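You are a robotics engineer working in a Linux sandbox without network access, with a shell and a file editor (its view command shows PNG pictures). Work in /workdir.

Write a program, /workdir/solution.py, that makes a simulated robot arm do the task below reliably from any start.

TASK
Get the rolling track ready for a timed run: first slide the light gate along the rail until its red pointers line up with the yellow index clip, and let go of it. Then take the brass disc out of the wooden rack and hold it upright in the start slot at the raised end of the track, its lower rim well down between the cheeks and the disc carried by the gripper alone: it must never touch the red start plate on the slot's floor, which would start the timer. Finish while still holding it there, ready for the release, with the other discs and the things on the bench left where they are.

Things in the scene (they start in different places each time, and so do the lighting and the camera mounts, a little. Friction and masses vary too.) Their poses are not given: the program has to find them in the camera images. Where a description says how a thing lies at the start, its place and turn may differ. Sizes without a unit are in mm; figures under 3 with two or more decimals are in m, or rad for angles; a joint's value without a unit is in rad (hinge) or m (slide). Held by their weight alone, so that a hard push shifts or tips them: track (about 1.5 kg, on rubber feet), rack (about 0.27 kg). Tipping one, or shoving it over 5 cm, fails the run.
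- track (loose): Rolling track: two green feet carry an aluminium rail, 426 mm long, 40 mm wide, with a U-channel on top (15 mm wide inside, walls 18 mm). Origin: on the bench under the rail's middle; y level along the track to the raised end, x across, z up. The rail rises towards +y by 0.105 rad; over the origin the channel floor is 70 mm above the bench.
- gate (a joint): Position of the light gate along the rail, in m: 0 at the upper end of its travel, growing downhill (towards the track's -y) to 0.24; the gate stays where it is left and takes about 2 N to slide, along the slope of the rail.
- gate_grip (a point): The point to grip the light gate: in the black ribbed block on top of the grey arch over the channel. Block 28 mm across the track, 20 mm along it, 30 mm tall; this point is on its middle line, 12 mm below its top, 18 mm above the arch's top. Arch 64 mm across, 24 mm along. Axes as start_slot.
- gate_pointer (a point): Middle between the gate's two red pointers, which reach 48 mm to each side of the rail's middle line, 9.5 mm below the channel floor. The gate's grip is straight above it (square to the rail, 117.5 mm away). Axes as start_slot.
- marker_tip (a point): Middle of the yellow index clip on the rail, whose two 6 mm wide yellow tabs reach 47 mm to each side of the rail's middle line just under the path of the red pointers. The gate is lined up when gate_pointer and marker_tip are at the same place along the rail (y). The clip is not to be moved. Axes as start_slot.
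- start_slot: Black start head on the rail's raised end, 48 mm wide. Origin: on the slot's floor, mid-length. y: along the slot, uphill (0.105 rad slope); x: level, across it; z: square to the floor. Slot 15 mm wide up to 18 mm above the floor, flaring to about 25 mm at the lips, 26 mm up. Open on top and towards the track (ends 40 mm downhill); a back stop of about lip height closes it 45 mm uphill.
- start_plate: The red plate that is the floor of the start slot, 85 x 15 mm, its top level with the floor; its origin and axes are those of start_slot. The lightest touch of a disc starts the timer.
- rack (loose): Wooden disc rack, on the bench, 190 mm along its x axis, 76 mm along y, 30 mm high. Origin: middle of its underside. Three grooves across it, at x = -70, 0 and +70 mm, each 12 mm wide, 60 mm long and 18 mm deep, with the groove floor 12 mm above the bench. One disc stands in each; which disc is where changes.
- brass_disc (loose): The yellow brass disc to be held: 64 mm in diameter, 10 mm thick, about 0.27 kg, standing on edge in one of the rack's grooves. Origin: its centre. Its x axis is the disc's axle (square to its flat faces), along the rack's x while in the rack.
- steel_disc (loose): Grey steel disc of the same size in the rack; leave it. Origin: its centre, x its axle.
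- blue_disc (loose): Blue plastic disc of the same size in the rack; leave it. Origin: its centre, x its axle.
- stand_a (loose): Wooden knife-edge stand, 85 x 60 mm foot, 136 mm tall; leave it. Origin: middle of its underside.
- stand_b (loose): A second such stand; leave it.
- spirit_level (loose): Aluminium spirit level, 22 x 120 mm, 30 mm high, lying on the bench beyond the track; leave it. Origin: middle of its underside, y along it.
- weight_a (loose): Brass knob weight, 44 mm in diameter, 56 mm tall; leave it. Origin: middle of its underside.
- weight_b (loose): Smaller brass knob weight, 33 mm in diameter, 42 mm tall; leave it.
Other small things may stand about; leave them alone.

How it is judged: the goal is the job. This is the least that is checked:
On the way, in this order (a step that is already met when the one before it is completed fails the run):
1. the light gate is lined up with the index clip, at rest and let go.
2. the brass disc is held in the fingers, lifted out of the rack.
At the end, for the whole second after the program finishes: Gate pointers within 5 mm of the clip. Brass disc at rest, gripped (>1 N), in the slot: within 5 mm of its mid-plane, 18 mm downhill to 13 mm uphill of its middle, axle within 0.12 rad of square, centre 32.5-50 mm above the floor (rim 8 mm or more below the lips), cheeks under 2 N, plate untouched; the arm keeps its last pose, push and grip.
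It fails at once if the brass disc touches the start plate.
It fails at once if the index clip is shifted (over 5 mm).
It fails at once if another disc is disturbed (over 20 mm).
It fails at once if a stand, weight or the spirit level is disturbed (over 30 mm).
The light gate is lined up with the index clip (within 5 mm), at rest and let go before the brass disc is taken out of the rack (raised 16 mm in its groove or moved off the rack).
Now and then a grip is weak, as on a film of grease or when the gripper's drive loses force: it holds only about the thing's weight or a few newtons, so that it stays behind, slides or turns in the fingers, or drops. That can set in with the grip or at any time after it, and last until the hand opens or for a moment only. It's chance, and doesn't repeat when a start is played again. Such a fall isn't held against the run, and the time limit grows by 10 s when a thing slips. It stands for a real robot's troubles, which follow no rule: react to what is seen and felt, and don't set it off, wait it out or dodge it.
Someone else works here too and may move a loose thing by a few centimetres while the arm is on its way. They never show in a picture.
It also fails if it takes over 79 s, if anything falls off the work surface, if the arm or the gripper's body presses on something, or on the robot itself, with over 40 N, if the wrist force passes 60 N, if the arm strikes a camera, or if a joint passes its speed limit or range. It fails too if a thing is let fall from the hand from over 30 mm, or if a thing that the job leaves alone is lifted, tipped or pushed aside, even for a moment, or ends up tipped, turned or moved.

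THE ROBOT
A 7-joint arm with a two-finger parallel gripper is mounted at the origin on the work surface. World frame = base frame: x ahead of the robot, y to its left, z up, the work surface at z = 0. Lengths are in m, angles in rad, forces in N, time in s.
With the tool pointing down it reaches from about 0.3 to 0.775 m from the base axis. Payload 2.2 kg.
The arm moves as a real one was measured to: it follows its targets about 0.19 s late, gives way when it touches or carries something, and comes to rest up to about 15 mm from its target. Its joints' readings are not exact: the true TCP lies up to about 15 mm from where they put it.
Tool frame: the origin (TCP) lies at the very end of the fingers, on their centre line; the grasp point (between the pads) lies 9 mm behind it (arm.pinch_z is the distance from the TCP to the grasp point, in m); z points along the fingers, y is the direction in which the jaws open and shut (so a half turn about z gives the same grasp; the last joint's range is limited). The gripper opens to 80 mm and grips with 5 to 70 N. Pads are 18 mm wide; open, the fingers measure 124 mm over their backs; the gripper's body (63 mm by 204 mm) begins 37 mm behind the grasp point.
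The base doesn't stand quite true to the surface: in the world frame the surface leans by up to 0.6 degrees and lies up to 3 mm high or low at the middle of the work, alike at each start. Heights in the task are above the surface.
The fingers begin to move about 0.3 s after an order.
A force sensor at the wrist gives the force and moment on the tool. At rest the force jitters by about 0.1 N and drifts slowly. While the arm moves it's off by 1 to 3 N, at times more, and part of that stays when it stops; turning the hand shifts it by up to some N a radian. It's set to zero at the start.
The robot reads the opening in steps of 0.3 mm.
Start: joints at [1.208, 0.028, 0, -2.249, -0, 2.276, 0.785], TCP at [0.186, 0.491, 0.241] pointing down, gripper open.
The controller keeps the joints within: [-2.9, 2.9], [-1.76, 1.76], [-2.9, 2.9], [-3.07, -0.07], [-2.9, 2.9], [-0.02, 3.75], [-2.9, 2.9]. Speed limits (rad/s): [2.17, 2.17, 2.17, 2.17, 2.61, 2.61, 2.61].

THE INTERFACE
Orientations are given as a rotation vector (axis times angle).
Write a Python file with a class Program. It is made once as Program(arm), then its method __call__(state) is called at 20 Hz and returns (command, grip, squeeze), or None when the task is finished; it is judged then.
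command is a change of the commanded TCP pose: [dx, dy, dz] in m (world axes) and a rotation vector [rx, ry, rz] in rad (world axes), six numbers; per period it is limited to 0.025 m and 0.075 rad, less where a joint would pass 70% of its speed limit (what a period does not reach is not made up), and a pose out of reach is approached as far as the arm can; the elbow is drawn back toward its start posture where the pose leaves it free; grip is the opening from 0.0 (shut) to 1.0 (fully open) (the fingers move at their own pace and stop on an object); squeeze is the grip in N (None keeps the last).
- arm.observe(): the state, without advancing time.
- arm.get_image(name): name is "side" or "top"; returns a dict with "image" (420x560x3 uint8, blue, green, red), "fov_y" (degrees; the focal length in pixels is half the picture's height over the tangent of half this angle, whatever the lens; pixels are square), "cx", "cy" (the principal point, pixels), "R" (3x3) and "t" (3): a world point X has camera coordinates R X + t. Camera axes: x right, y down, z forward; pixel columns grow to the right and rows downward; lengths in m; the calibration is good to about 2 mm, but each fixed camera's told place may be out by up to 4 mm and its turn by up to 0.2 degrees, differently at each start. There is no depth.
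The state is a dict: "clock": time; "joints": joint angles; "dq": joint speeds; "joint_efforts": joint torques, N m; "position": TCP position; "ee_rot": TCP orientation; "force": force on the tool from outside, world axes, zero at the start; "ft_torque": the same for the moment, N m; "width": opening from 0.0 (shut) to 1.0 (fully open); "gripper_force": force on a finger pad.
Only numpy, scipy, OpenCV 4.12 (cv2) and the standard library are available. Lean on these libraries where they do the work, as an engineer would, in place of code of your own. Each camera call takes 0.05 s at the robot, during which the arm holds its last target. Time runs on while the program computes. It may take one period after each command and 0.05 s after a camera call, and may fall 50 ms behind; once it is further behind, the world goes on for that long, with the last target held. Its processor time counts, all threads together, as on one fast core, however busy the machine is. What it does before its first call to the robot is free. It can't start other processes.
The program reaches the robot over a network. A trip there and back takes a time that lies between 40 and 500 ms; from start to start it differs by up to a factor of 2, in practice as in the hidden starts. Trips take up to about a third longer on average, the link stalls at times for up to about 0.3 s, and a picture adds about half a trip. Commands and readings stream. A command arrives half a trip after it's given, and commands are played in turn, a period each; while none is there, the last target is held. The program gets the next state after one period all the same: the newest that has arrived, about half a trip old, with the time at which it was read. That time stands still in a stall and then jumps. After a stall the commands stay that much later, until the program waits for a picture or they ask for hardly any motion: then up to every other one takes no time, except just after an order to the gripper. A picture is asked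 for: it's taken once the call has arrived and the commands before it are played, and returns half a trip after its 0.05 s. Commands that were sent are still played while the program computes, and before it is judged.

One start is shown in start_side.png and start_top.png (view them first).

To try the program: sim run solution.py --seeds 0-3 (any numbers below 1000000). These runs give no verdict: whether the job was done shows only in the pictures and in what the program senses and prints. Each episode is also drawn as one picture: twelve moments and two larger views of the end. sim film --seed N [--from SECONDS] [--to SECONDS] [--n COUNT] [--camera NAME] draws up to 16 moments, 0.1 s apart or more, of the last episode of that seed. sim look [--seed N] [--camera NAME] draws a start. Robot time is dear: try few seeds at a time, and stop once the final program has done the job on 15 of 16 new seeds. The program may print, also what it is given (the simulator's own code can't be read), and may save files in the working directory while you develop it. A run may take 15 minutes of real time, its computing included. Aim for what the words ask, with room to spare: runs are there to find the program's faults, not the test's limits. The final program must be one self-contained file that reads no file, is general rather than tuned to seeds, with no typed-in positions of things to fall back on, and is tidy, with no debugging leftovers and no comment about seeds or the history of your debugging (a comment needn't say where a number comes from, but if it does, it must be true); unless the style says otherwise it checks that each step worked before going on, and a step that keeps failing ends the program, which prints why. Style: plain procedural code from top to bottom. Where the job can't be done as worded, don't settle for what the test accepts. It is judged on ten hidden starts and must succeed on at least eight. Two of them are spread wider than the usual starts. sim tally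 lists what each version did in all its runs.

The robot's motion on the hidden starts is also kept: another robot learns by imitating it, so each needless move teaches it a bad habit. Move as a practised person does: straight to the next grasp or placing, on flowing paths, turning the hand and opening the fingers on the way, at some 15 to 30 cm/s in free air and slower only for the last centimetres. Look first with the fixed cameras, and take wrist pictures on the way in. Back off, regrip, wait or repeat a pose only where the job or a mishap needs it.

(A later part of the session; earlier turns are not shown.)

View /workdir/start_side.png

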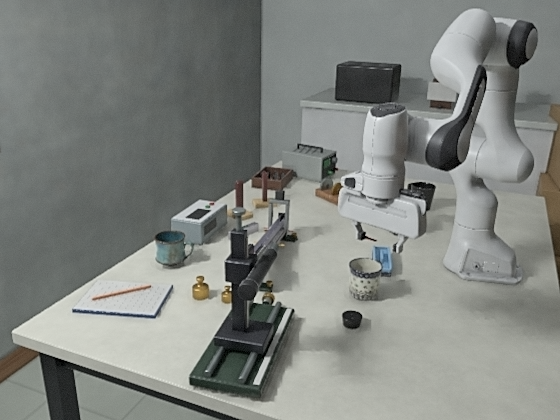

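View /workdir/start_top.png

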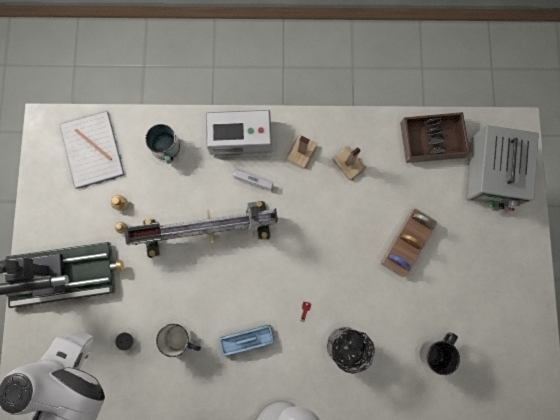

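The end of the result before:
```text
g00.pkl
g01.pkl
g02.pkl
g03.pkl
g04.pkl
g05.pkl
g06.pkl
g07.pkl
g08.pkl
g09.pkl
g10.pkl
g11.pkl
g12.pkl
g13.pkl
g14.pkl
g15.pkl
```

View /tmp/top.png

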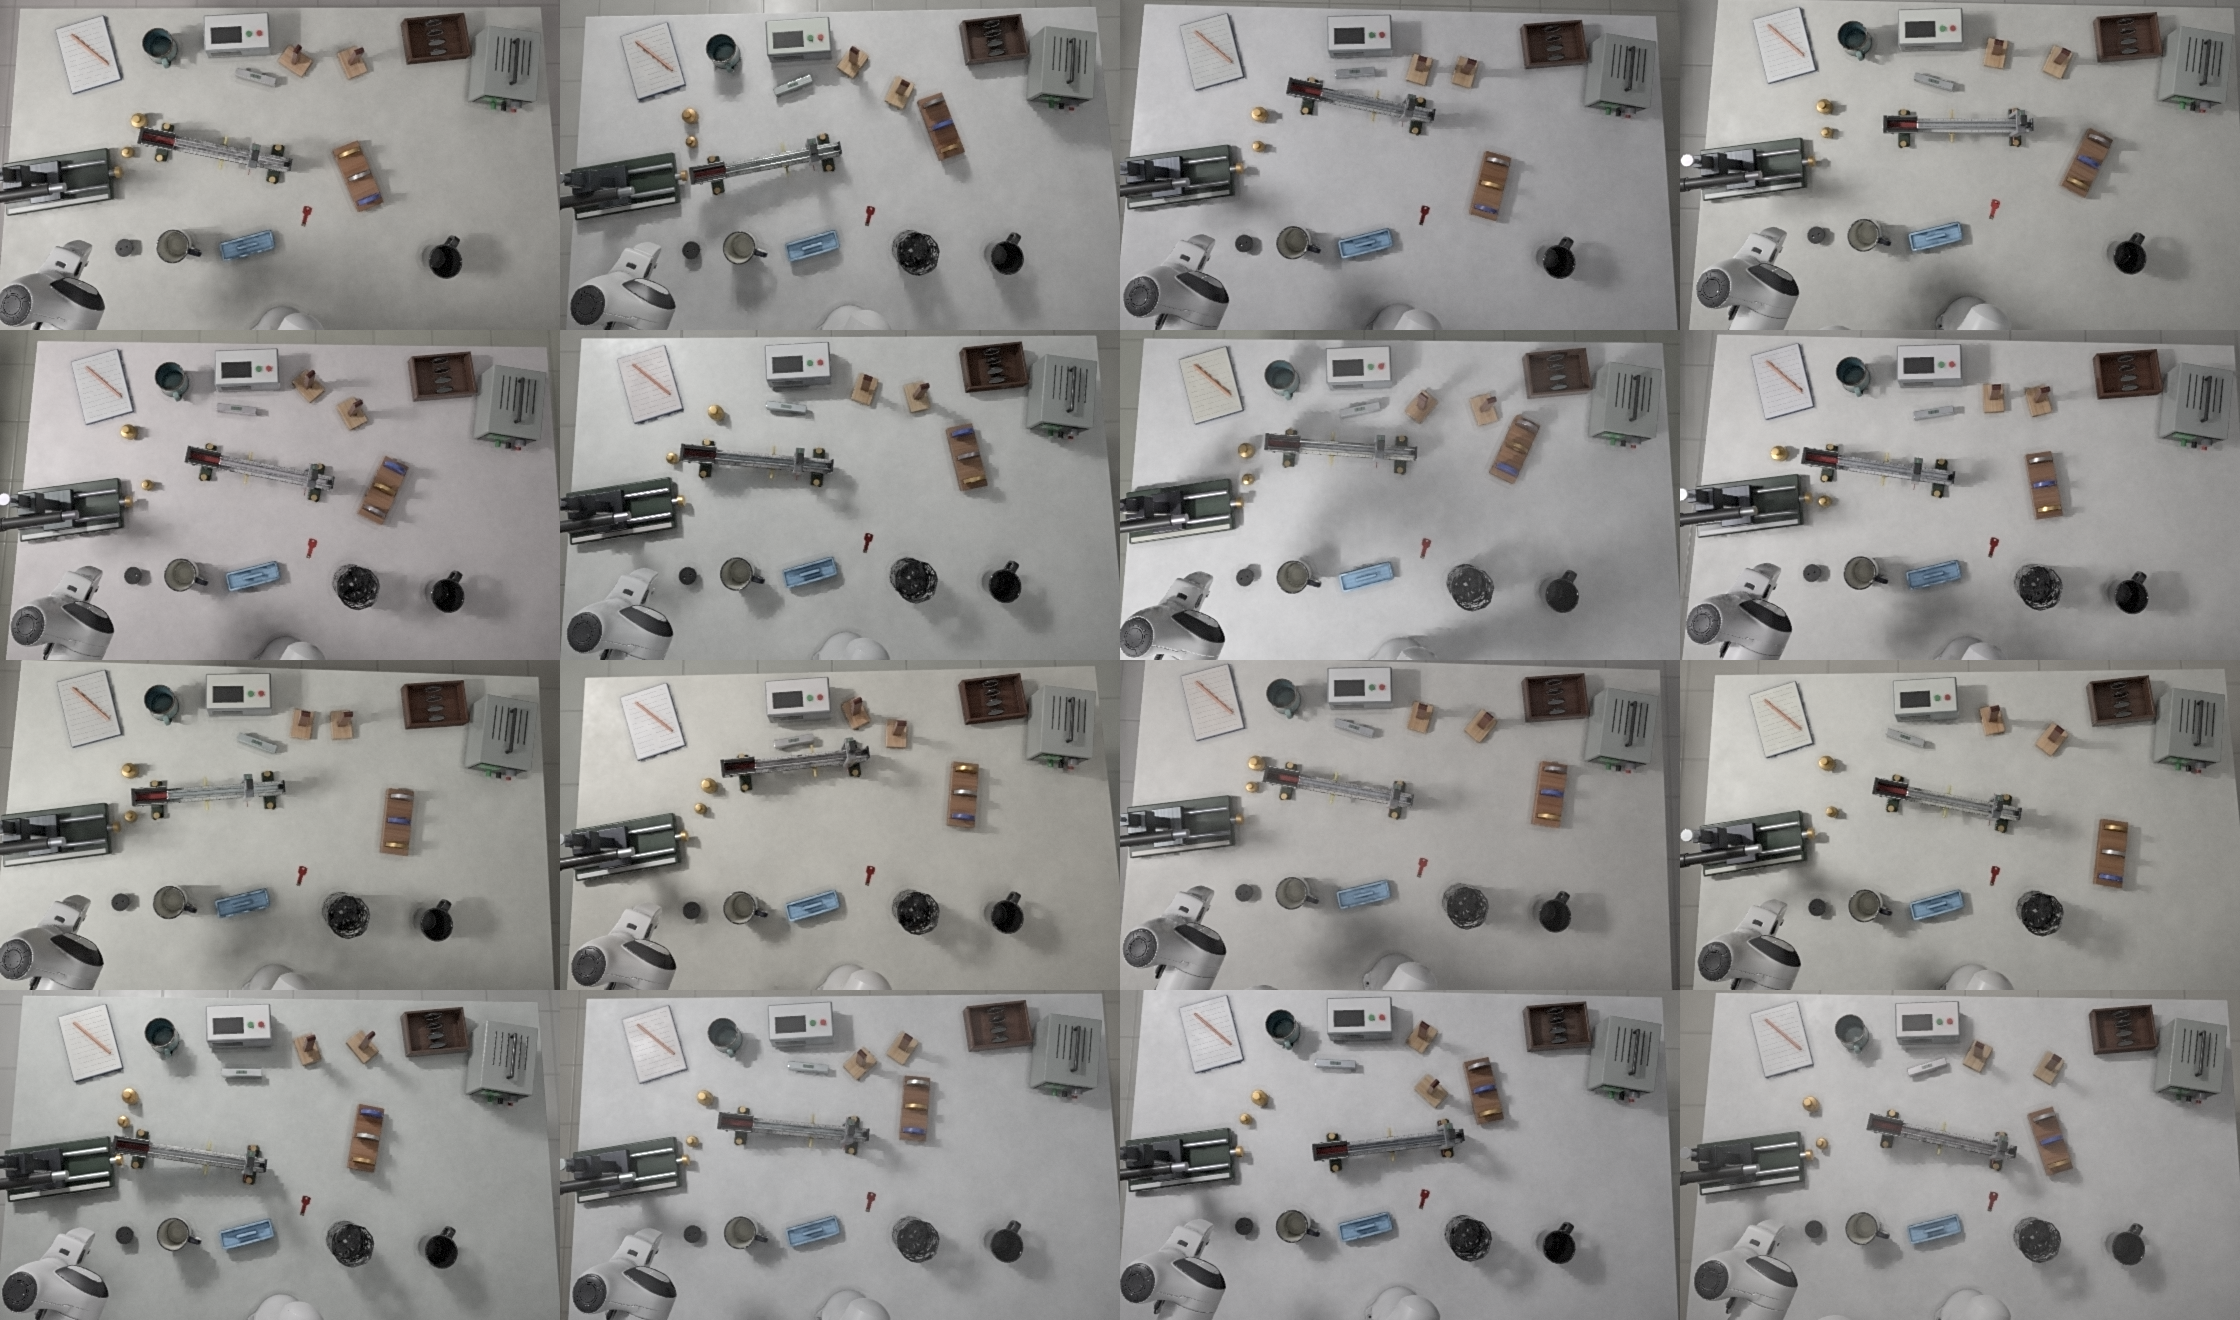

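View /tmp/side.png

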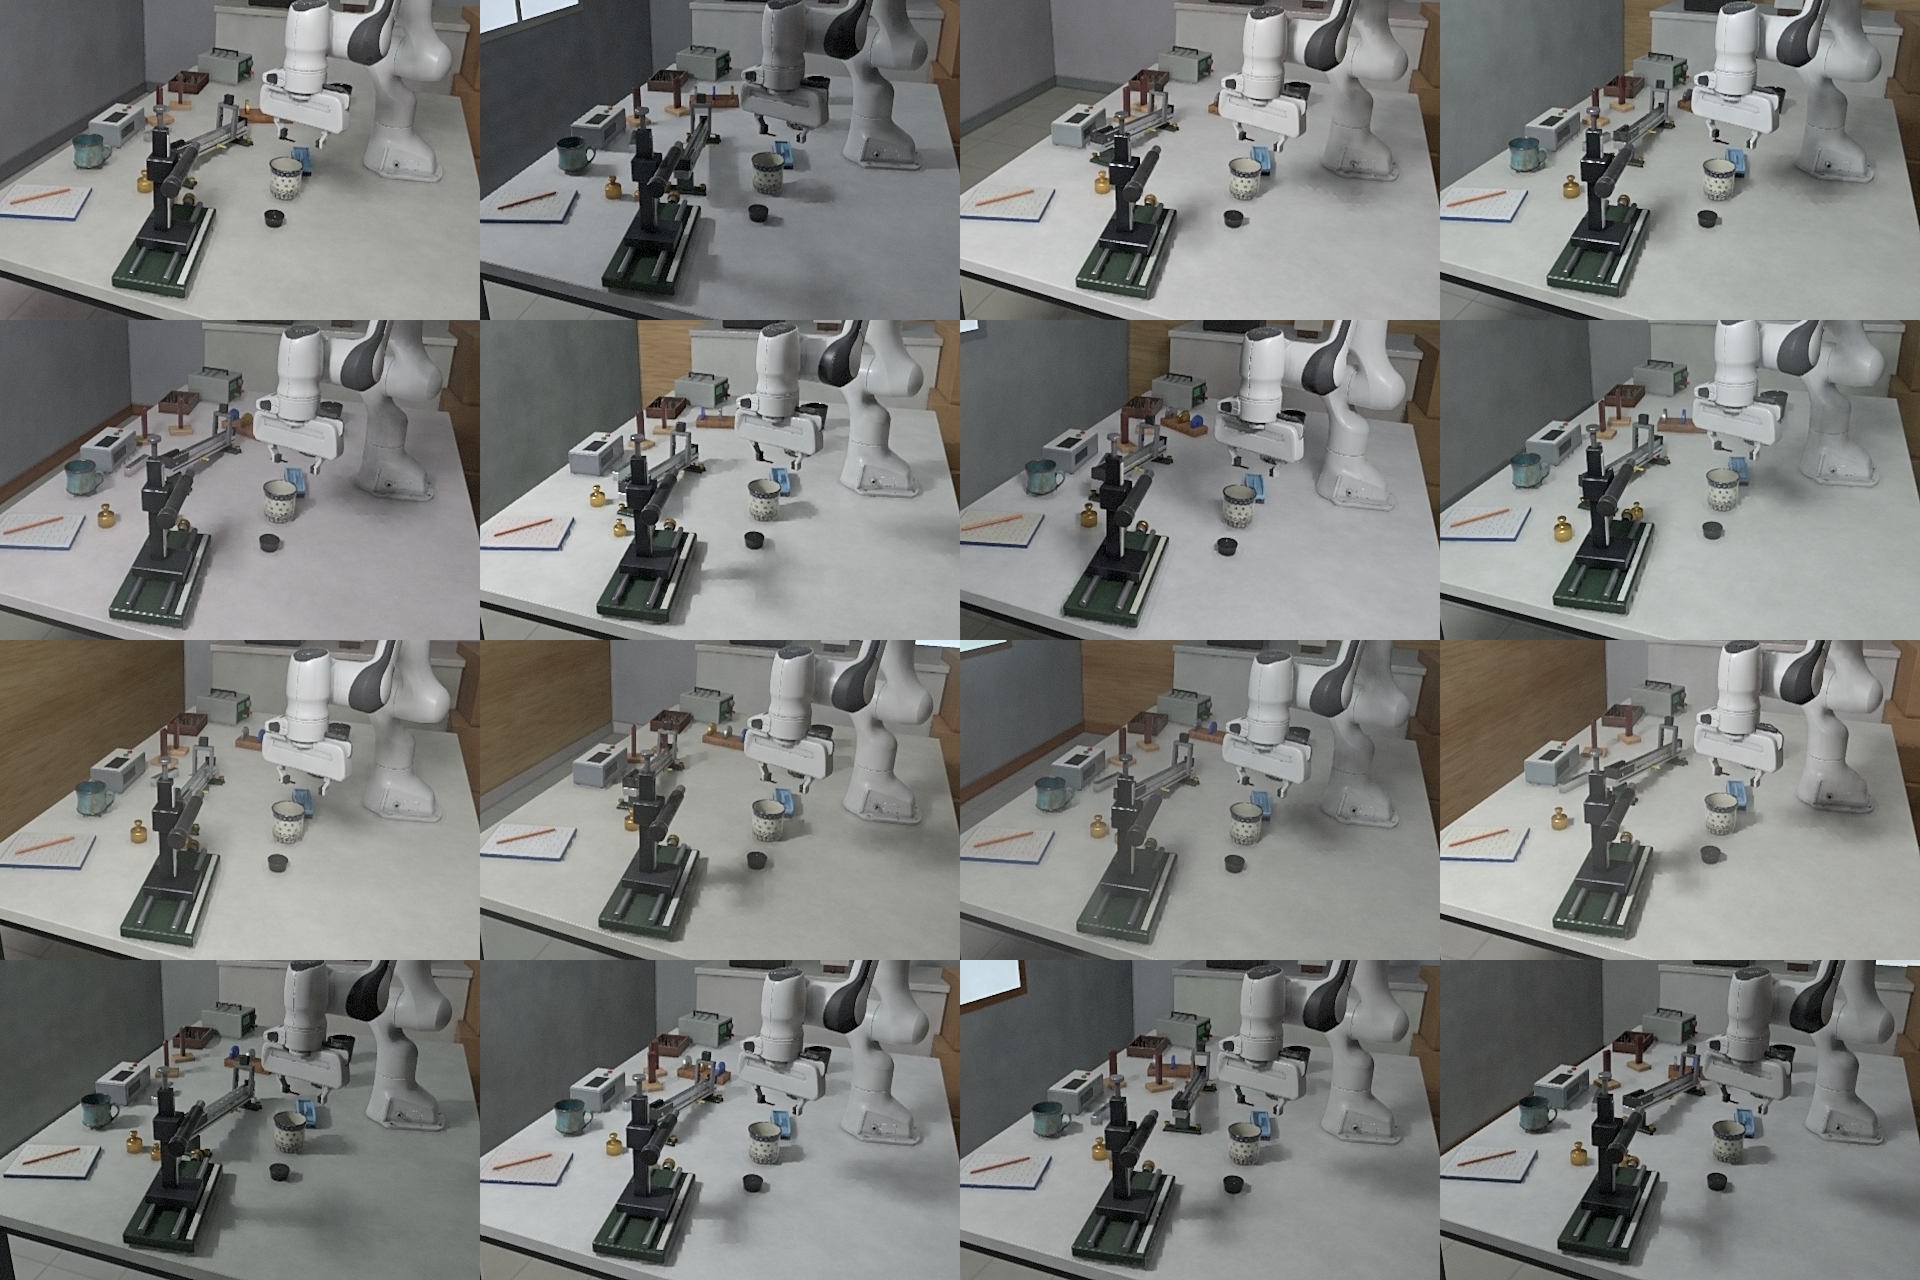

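```bash
cd /workdir; cat > dev/u.py <<'E'
import cv2,pickle,numpy as np
def load(i): return pickle.load(open('/workdir/data/g%02d.pkl'%i,'rb'))
def foc(c): return 210/np.tan(np.radians(c['fov_y'])/2)
def proj(c,X):
    P=np.asarray(X)@c['R'].T+c['t']; return P[...,:2]/P[...,2:]*foc(c)+[c['cx'],c['cy']]
def back(c,uv,z):
    o=-c['R'].T@c['t']; d=c['R'].T@np.array([(uv[0]-c['cx'])/foc(c),(uv[1]-c['cy'])/foc(c),1]); return o+d*(z-o[2])/d[2]
def crop(im,uv,w,h,s):
    M=np.array([[s,0,w*s/2-uv[0]*s],[0,s,h*s/2-uv[1]*s]],float)
    return cv2.warpAffine(im,M,(w*s,h*s),flags=cv2.INTER_CUBIC)
def grid(L,n):
    L=list(L)
    while len(L)%n: L.append(L[0]*0)
    return np.vstack([np.hstack(L[i:i+n]) for i in range(0,len(L),n)])
E
python3 -c "
import sys;sys.path.insert(0,'dev')
from u import *
C={0:(215,245),1:(205,255),2:(240,195),3:(278,215),5:(197,222),6:(220,207),9:(235,195),10:(218,220),12:(190,255),15:(262,238)}
cv2.imwrite('/tmp/a.png',grid([crop(load(i)['top']['image'],c,180,66,6) for i,c in C.items()],2))
C={0:(358,266),1:(382,216),3:(408,252),6:(395,210),7:(365,245),10:(428,225),13:(356,208),15:(370,242)}
cv2.imwrite('/tmp/b.png',grid([crop(load(i)['top']['image'],c,70,90,7) for i,c in C.items()],4))
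"
```

View /tmp/a.png

View /tmp/b.png

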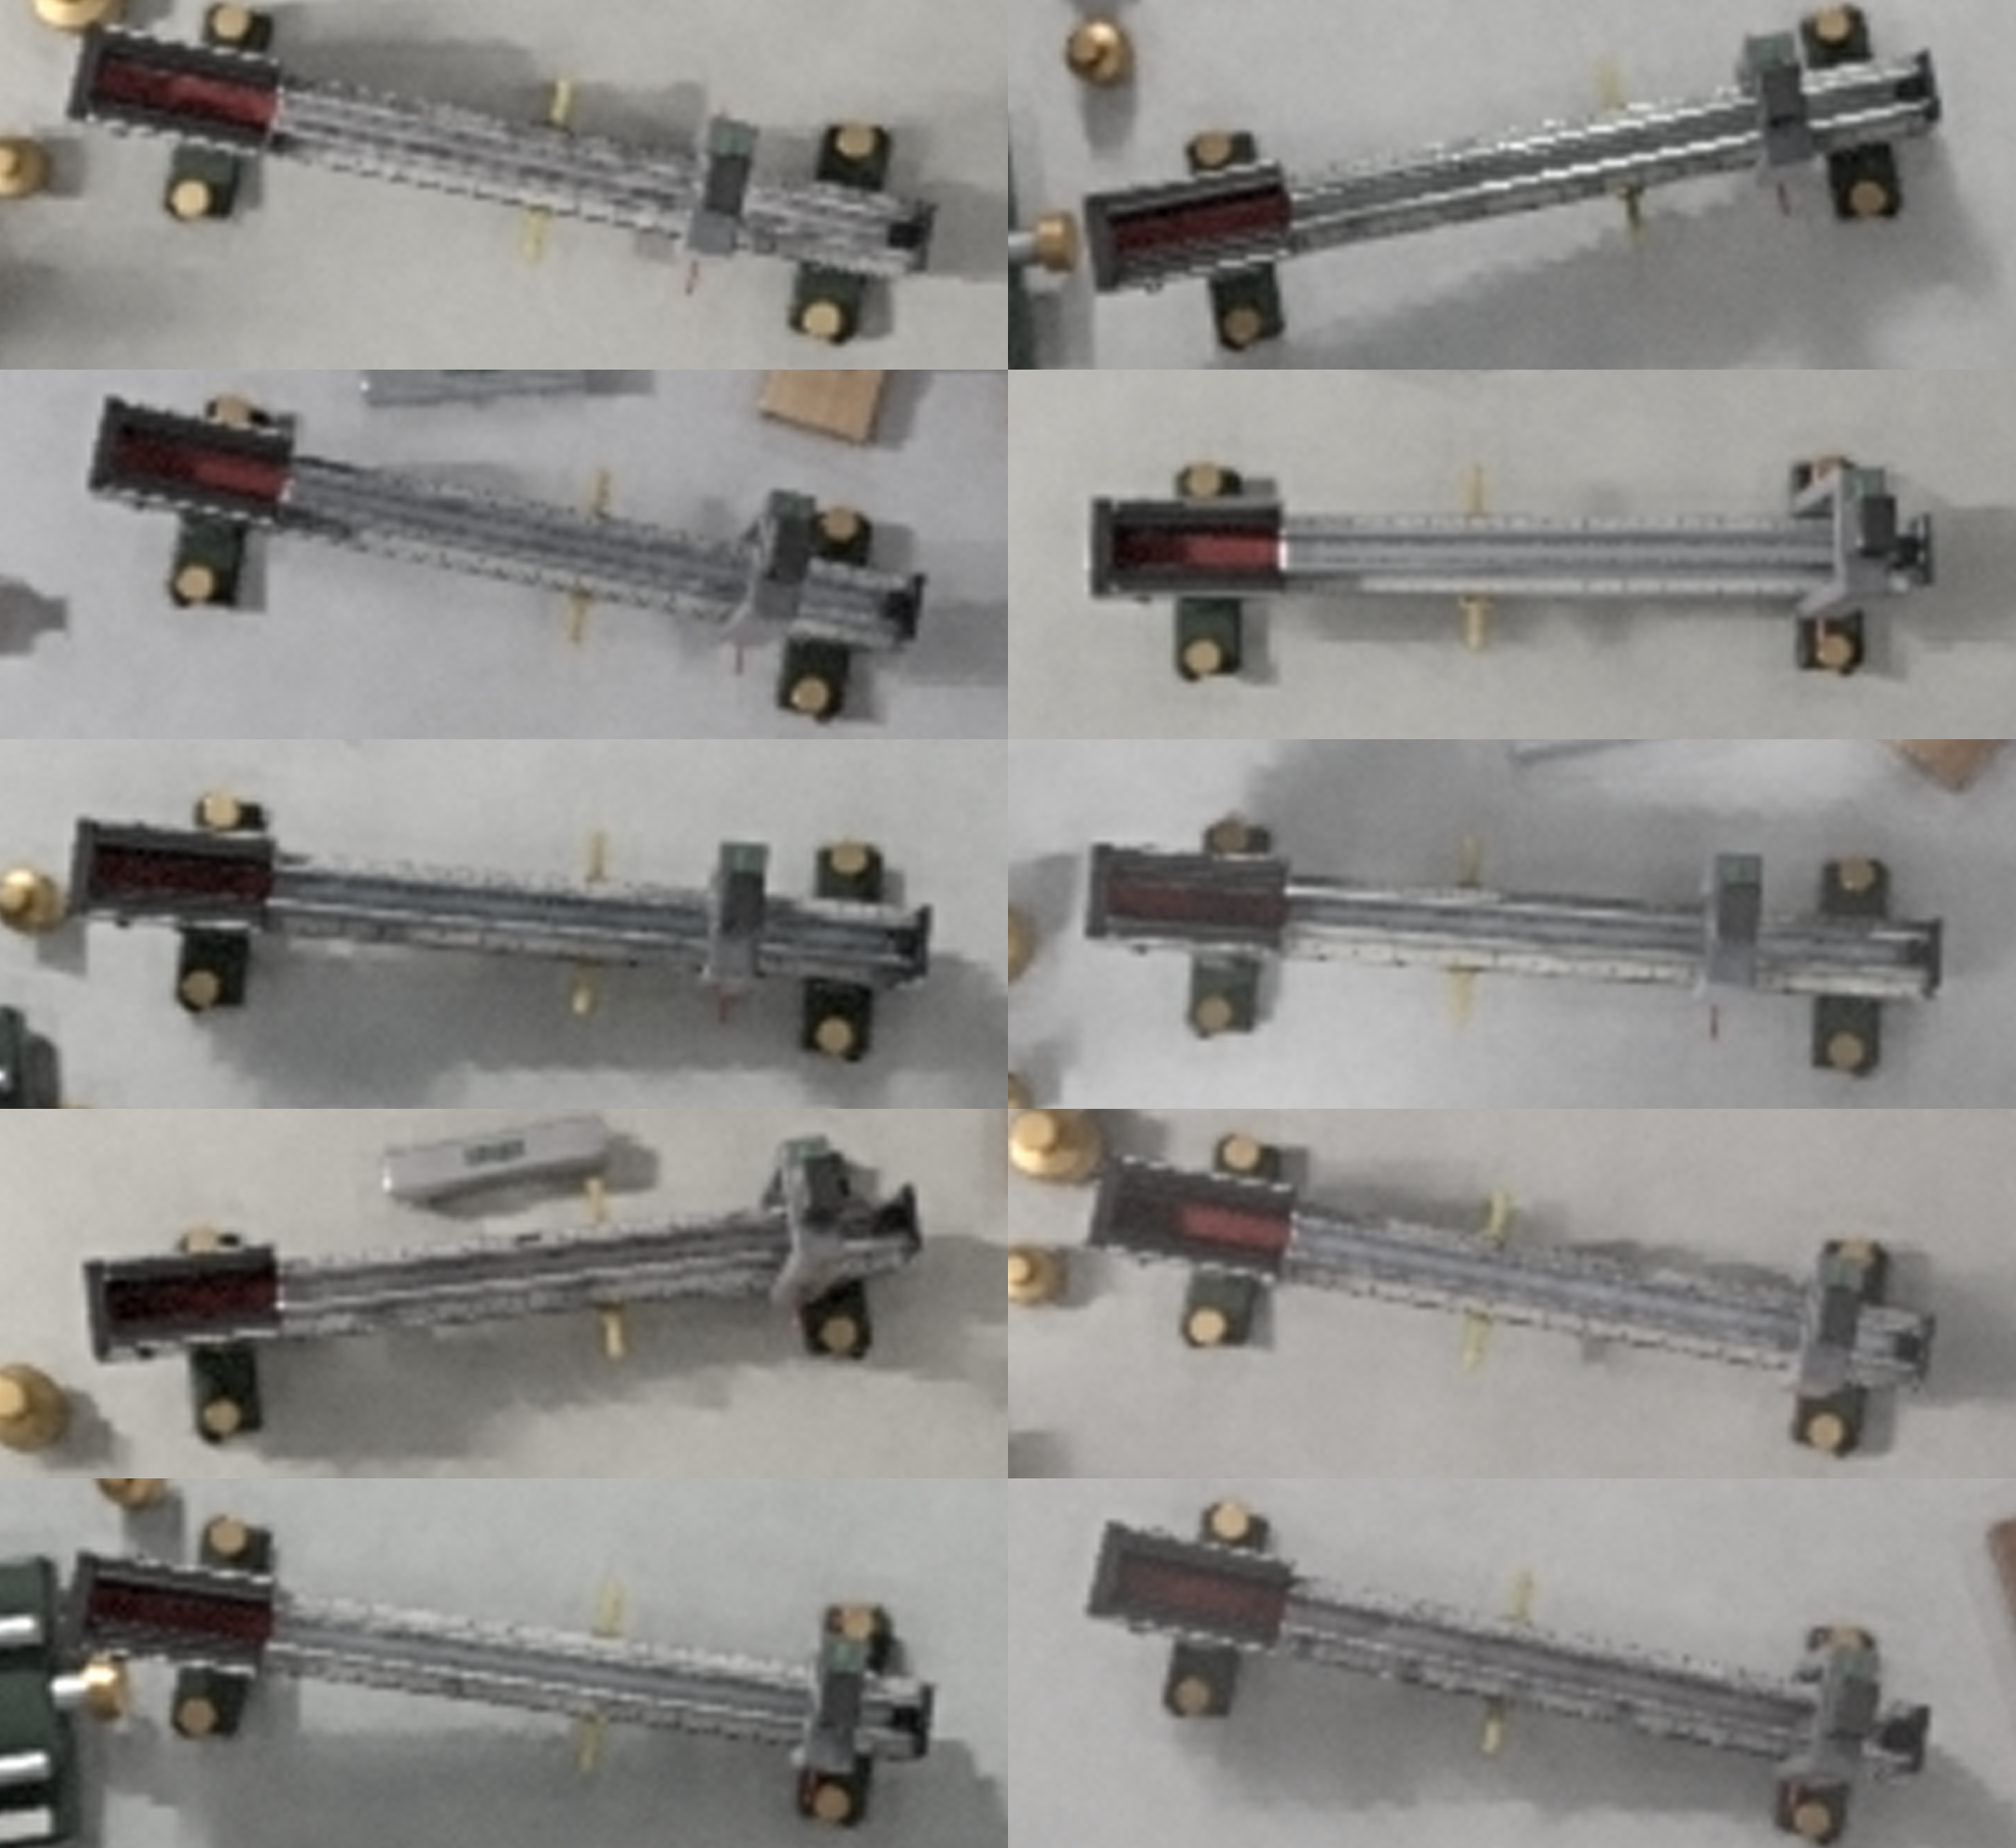

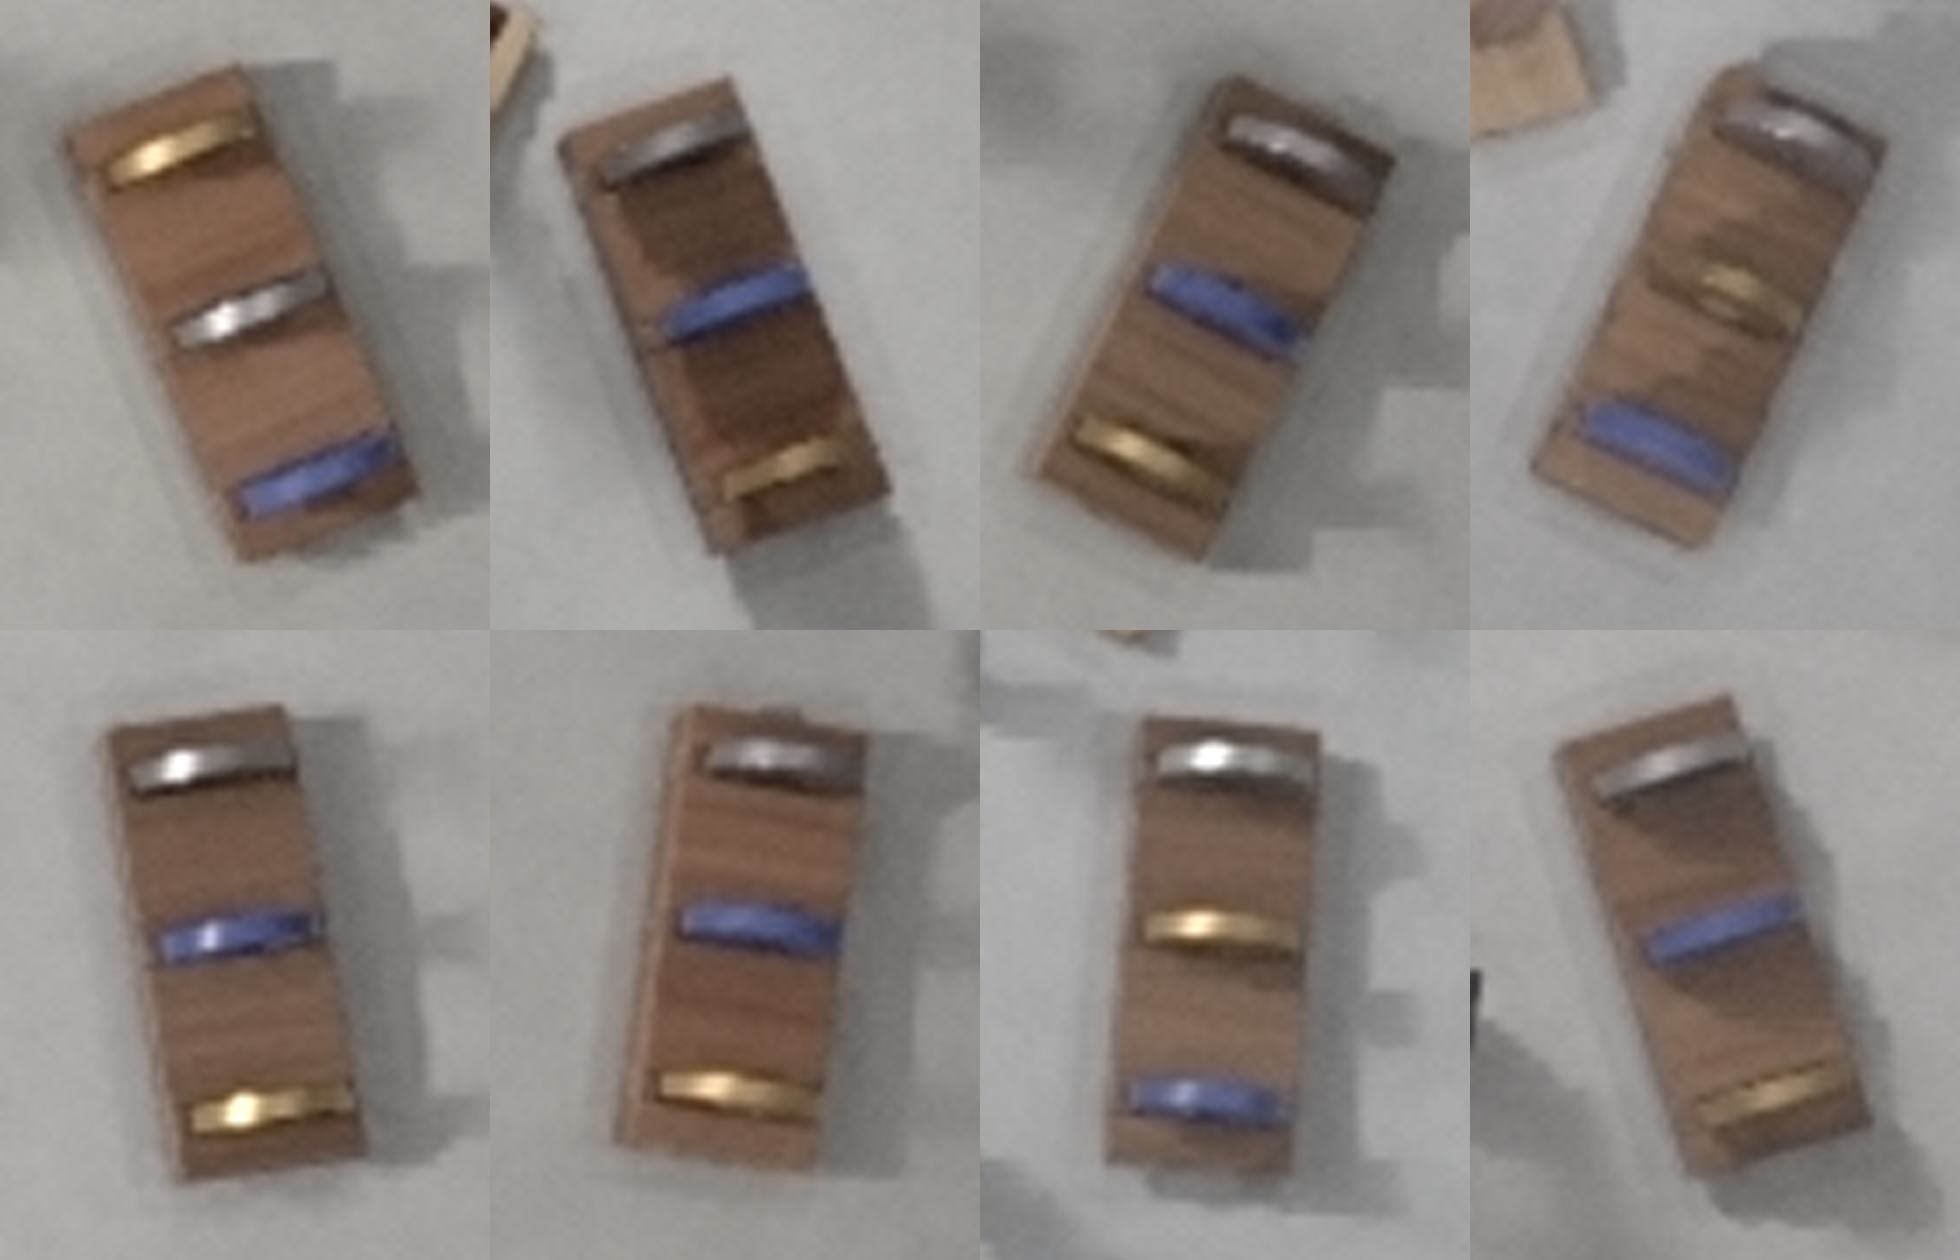

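```bash
cd /workdir; cat > dev/probe.py <<'E'
import numpy as np, pickle
from scipy.spatial.transform import Rotation as Rot
def down(a): return Rot.from_euler('z',a)*Rot.from_euler('x',np.pi)
class Program:
    def __init__(s, arm):
        s.arm=arm; s.g=None; s.log=[]; s.pics=[]
    def __call__(s, st):
        s.st=st
        if s.g is None: s.g=s.run()
        r=next(s.g,None)
        if r is not None: s.log.append((st,s.p.copy(),s.R.as_rotvec(),r[1]))
        return r
    def snap(s):
        s.pics.append(dict(top=s.arm.get_image('top'),side=s.arm.get_image('side'),st=s.arm.observe()))
    def go(s,p,a,g,T,hold):
        p0,R0=s.p.copy(),s.R; w=(down(a)*R0.inv()).as_rotvec(); n=int(T*20)
        for i in range(1,n+1):
            u=i/n; u=u**3*(10-15*u+6*u*u)
            q=p0+u*(np.array(p)-p0); R=Rot.from_rotvec(u*w)*R0
            c=np.r_[q-s.p,(R*s.R.inv()).as_rotvec()]; s.p,s.R=q,R
            yield c,g,20
        for i in range(int(hold*20)): yield np.zeros(6),g,20
    def run(s):
        s.p=s.st['position'].copy(); s.R=Rot.from_rotvec(s.st['ee_rot']); h=np.pi/2
        s.snap()
        yield from s.go([.55,-.08,.25],h,1,3,1.2); s.snap()
        yield from s.go([.55,-.08,.25],0,.6,2,1.2); s.snap()
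        yield from s.go([.55,.05,.25],0,.6,1.2,1.2); s.snap()
        yield from s.go([.5,-.3,.25],h,.6,2,0)
        yield from s.go([.5,-.3,.15],h,.6,1,1.2); s.snap()
        yield from s.go([.5,-.3,.25],h,.13,1,0)
        yield from s.go([.57,.22,.25],h,.13,2.4,0)
        yield from s.go([.57,.22,.19],h,.13,.8,1.2); s.snap()
        for d in (.003,.006,.003,0): yield from s.go([.57+d,.22,.19],h,.13,.2,.7)
        k='%06d'%(abs(s.pics[0]['top']['t'][0])*1e7%1e6)
        pickle.dump(dict(log=s.log,pics=s.pics),open('/workdir/data/k%s.pkl'%k,'wb')); print('KEY',k)
E
cat > dev/ren.py <<'E'
import sys,re,os
s=None
for l in sys.stdin:
    m=re.match(r'seed (\d+)',l)
    if m: s=int(m[1])
    m=re.search(r'KEY (\d+)',l)
    if m: os.rename('data/k%s.pkl'%m[1],'data/%s%02d.pkl'%(sys.argv[1],s))
    else: print(l,end='')
E
sim run dev/probe.py --seeds 0-2 | python3 dev/ren.py p; python3 -c "import matplotlib;print(matplotlib.__version__)"
python3 -c "
import sys;sys.path.insert(0,'dev')
from u import *
for n in ('top','side'):
  L=[]
  for i in range(3):
    for p in pickle.load(open('data/p%02d.pkl'%i,'rb'))['pics'][1:]:
      c=p[n]; X=p['st']['position']; uv=proj(c,X+[0,0,.05]); w=140 if n=='top' else 105; s=3 if n=='top' else 4
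      im=crop(c['image'],uv,w,w,s); q=(proj(c,X)-uv+w/2)*s; cv2.circle(im,tuple(int(x) for x in q),3,(0,0,255),-1); L.append(im)
  cv2.imwrite('/tmp/%s.png'%n,grid(L,5))
"
```

View /tmp/top.png

View /tmp/side.png

```text
seed 0: ran (27.1 s)
  peaks (forces smoothed over 0.04 s; joint_speed as a share of its limit): {'wrist_N': 1.13, 'joint_speed': 0.69}
  printed:
seed 1: ran (27.12 s)
  peaks (forces smoothed over 0.04 s; joint_speed as a share of its limit): {'wrist_N': 1.01, 'joint_speed': 0.69}
  printed:
seed 2: ran (27.66 s)
  peaks (forces smoothed over 0.04 s; joint_speed as a share of its limit): {'wrist_N': 1.38, 'joint_speed': 0.69}
  printed:
seed 0 drawn, picture: /workdir/pics/film_23_0.png
seed 1 drawn, picture: /workdir/pics/film_23_1.png
seed 2 drawn, picture: /workdir/pics/film_23_2.png
3 run
Traceback (most recent call last):
  File "<string>", line 1, in <module>
    import matplotlib;print(matplotlib.__version__)
    ^^^^^^^^^^^^^^^^^
ModuleNotFoundError: No module named 'matplotlib'
```

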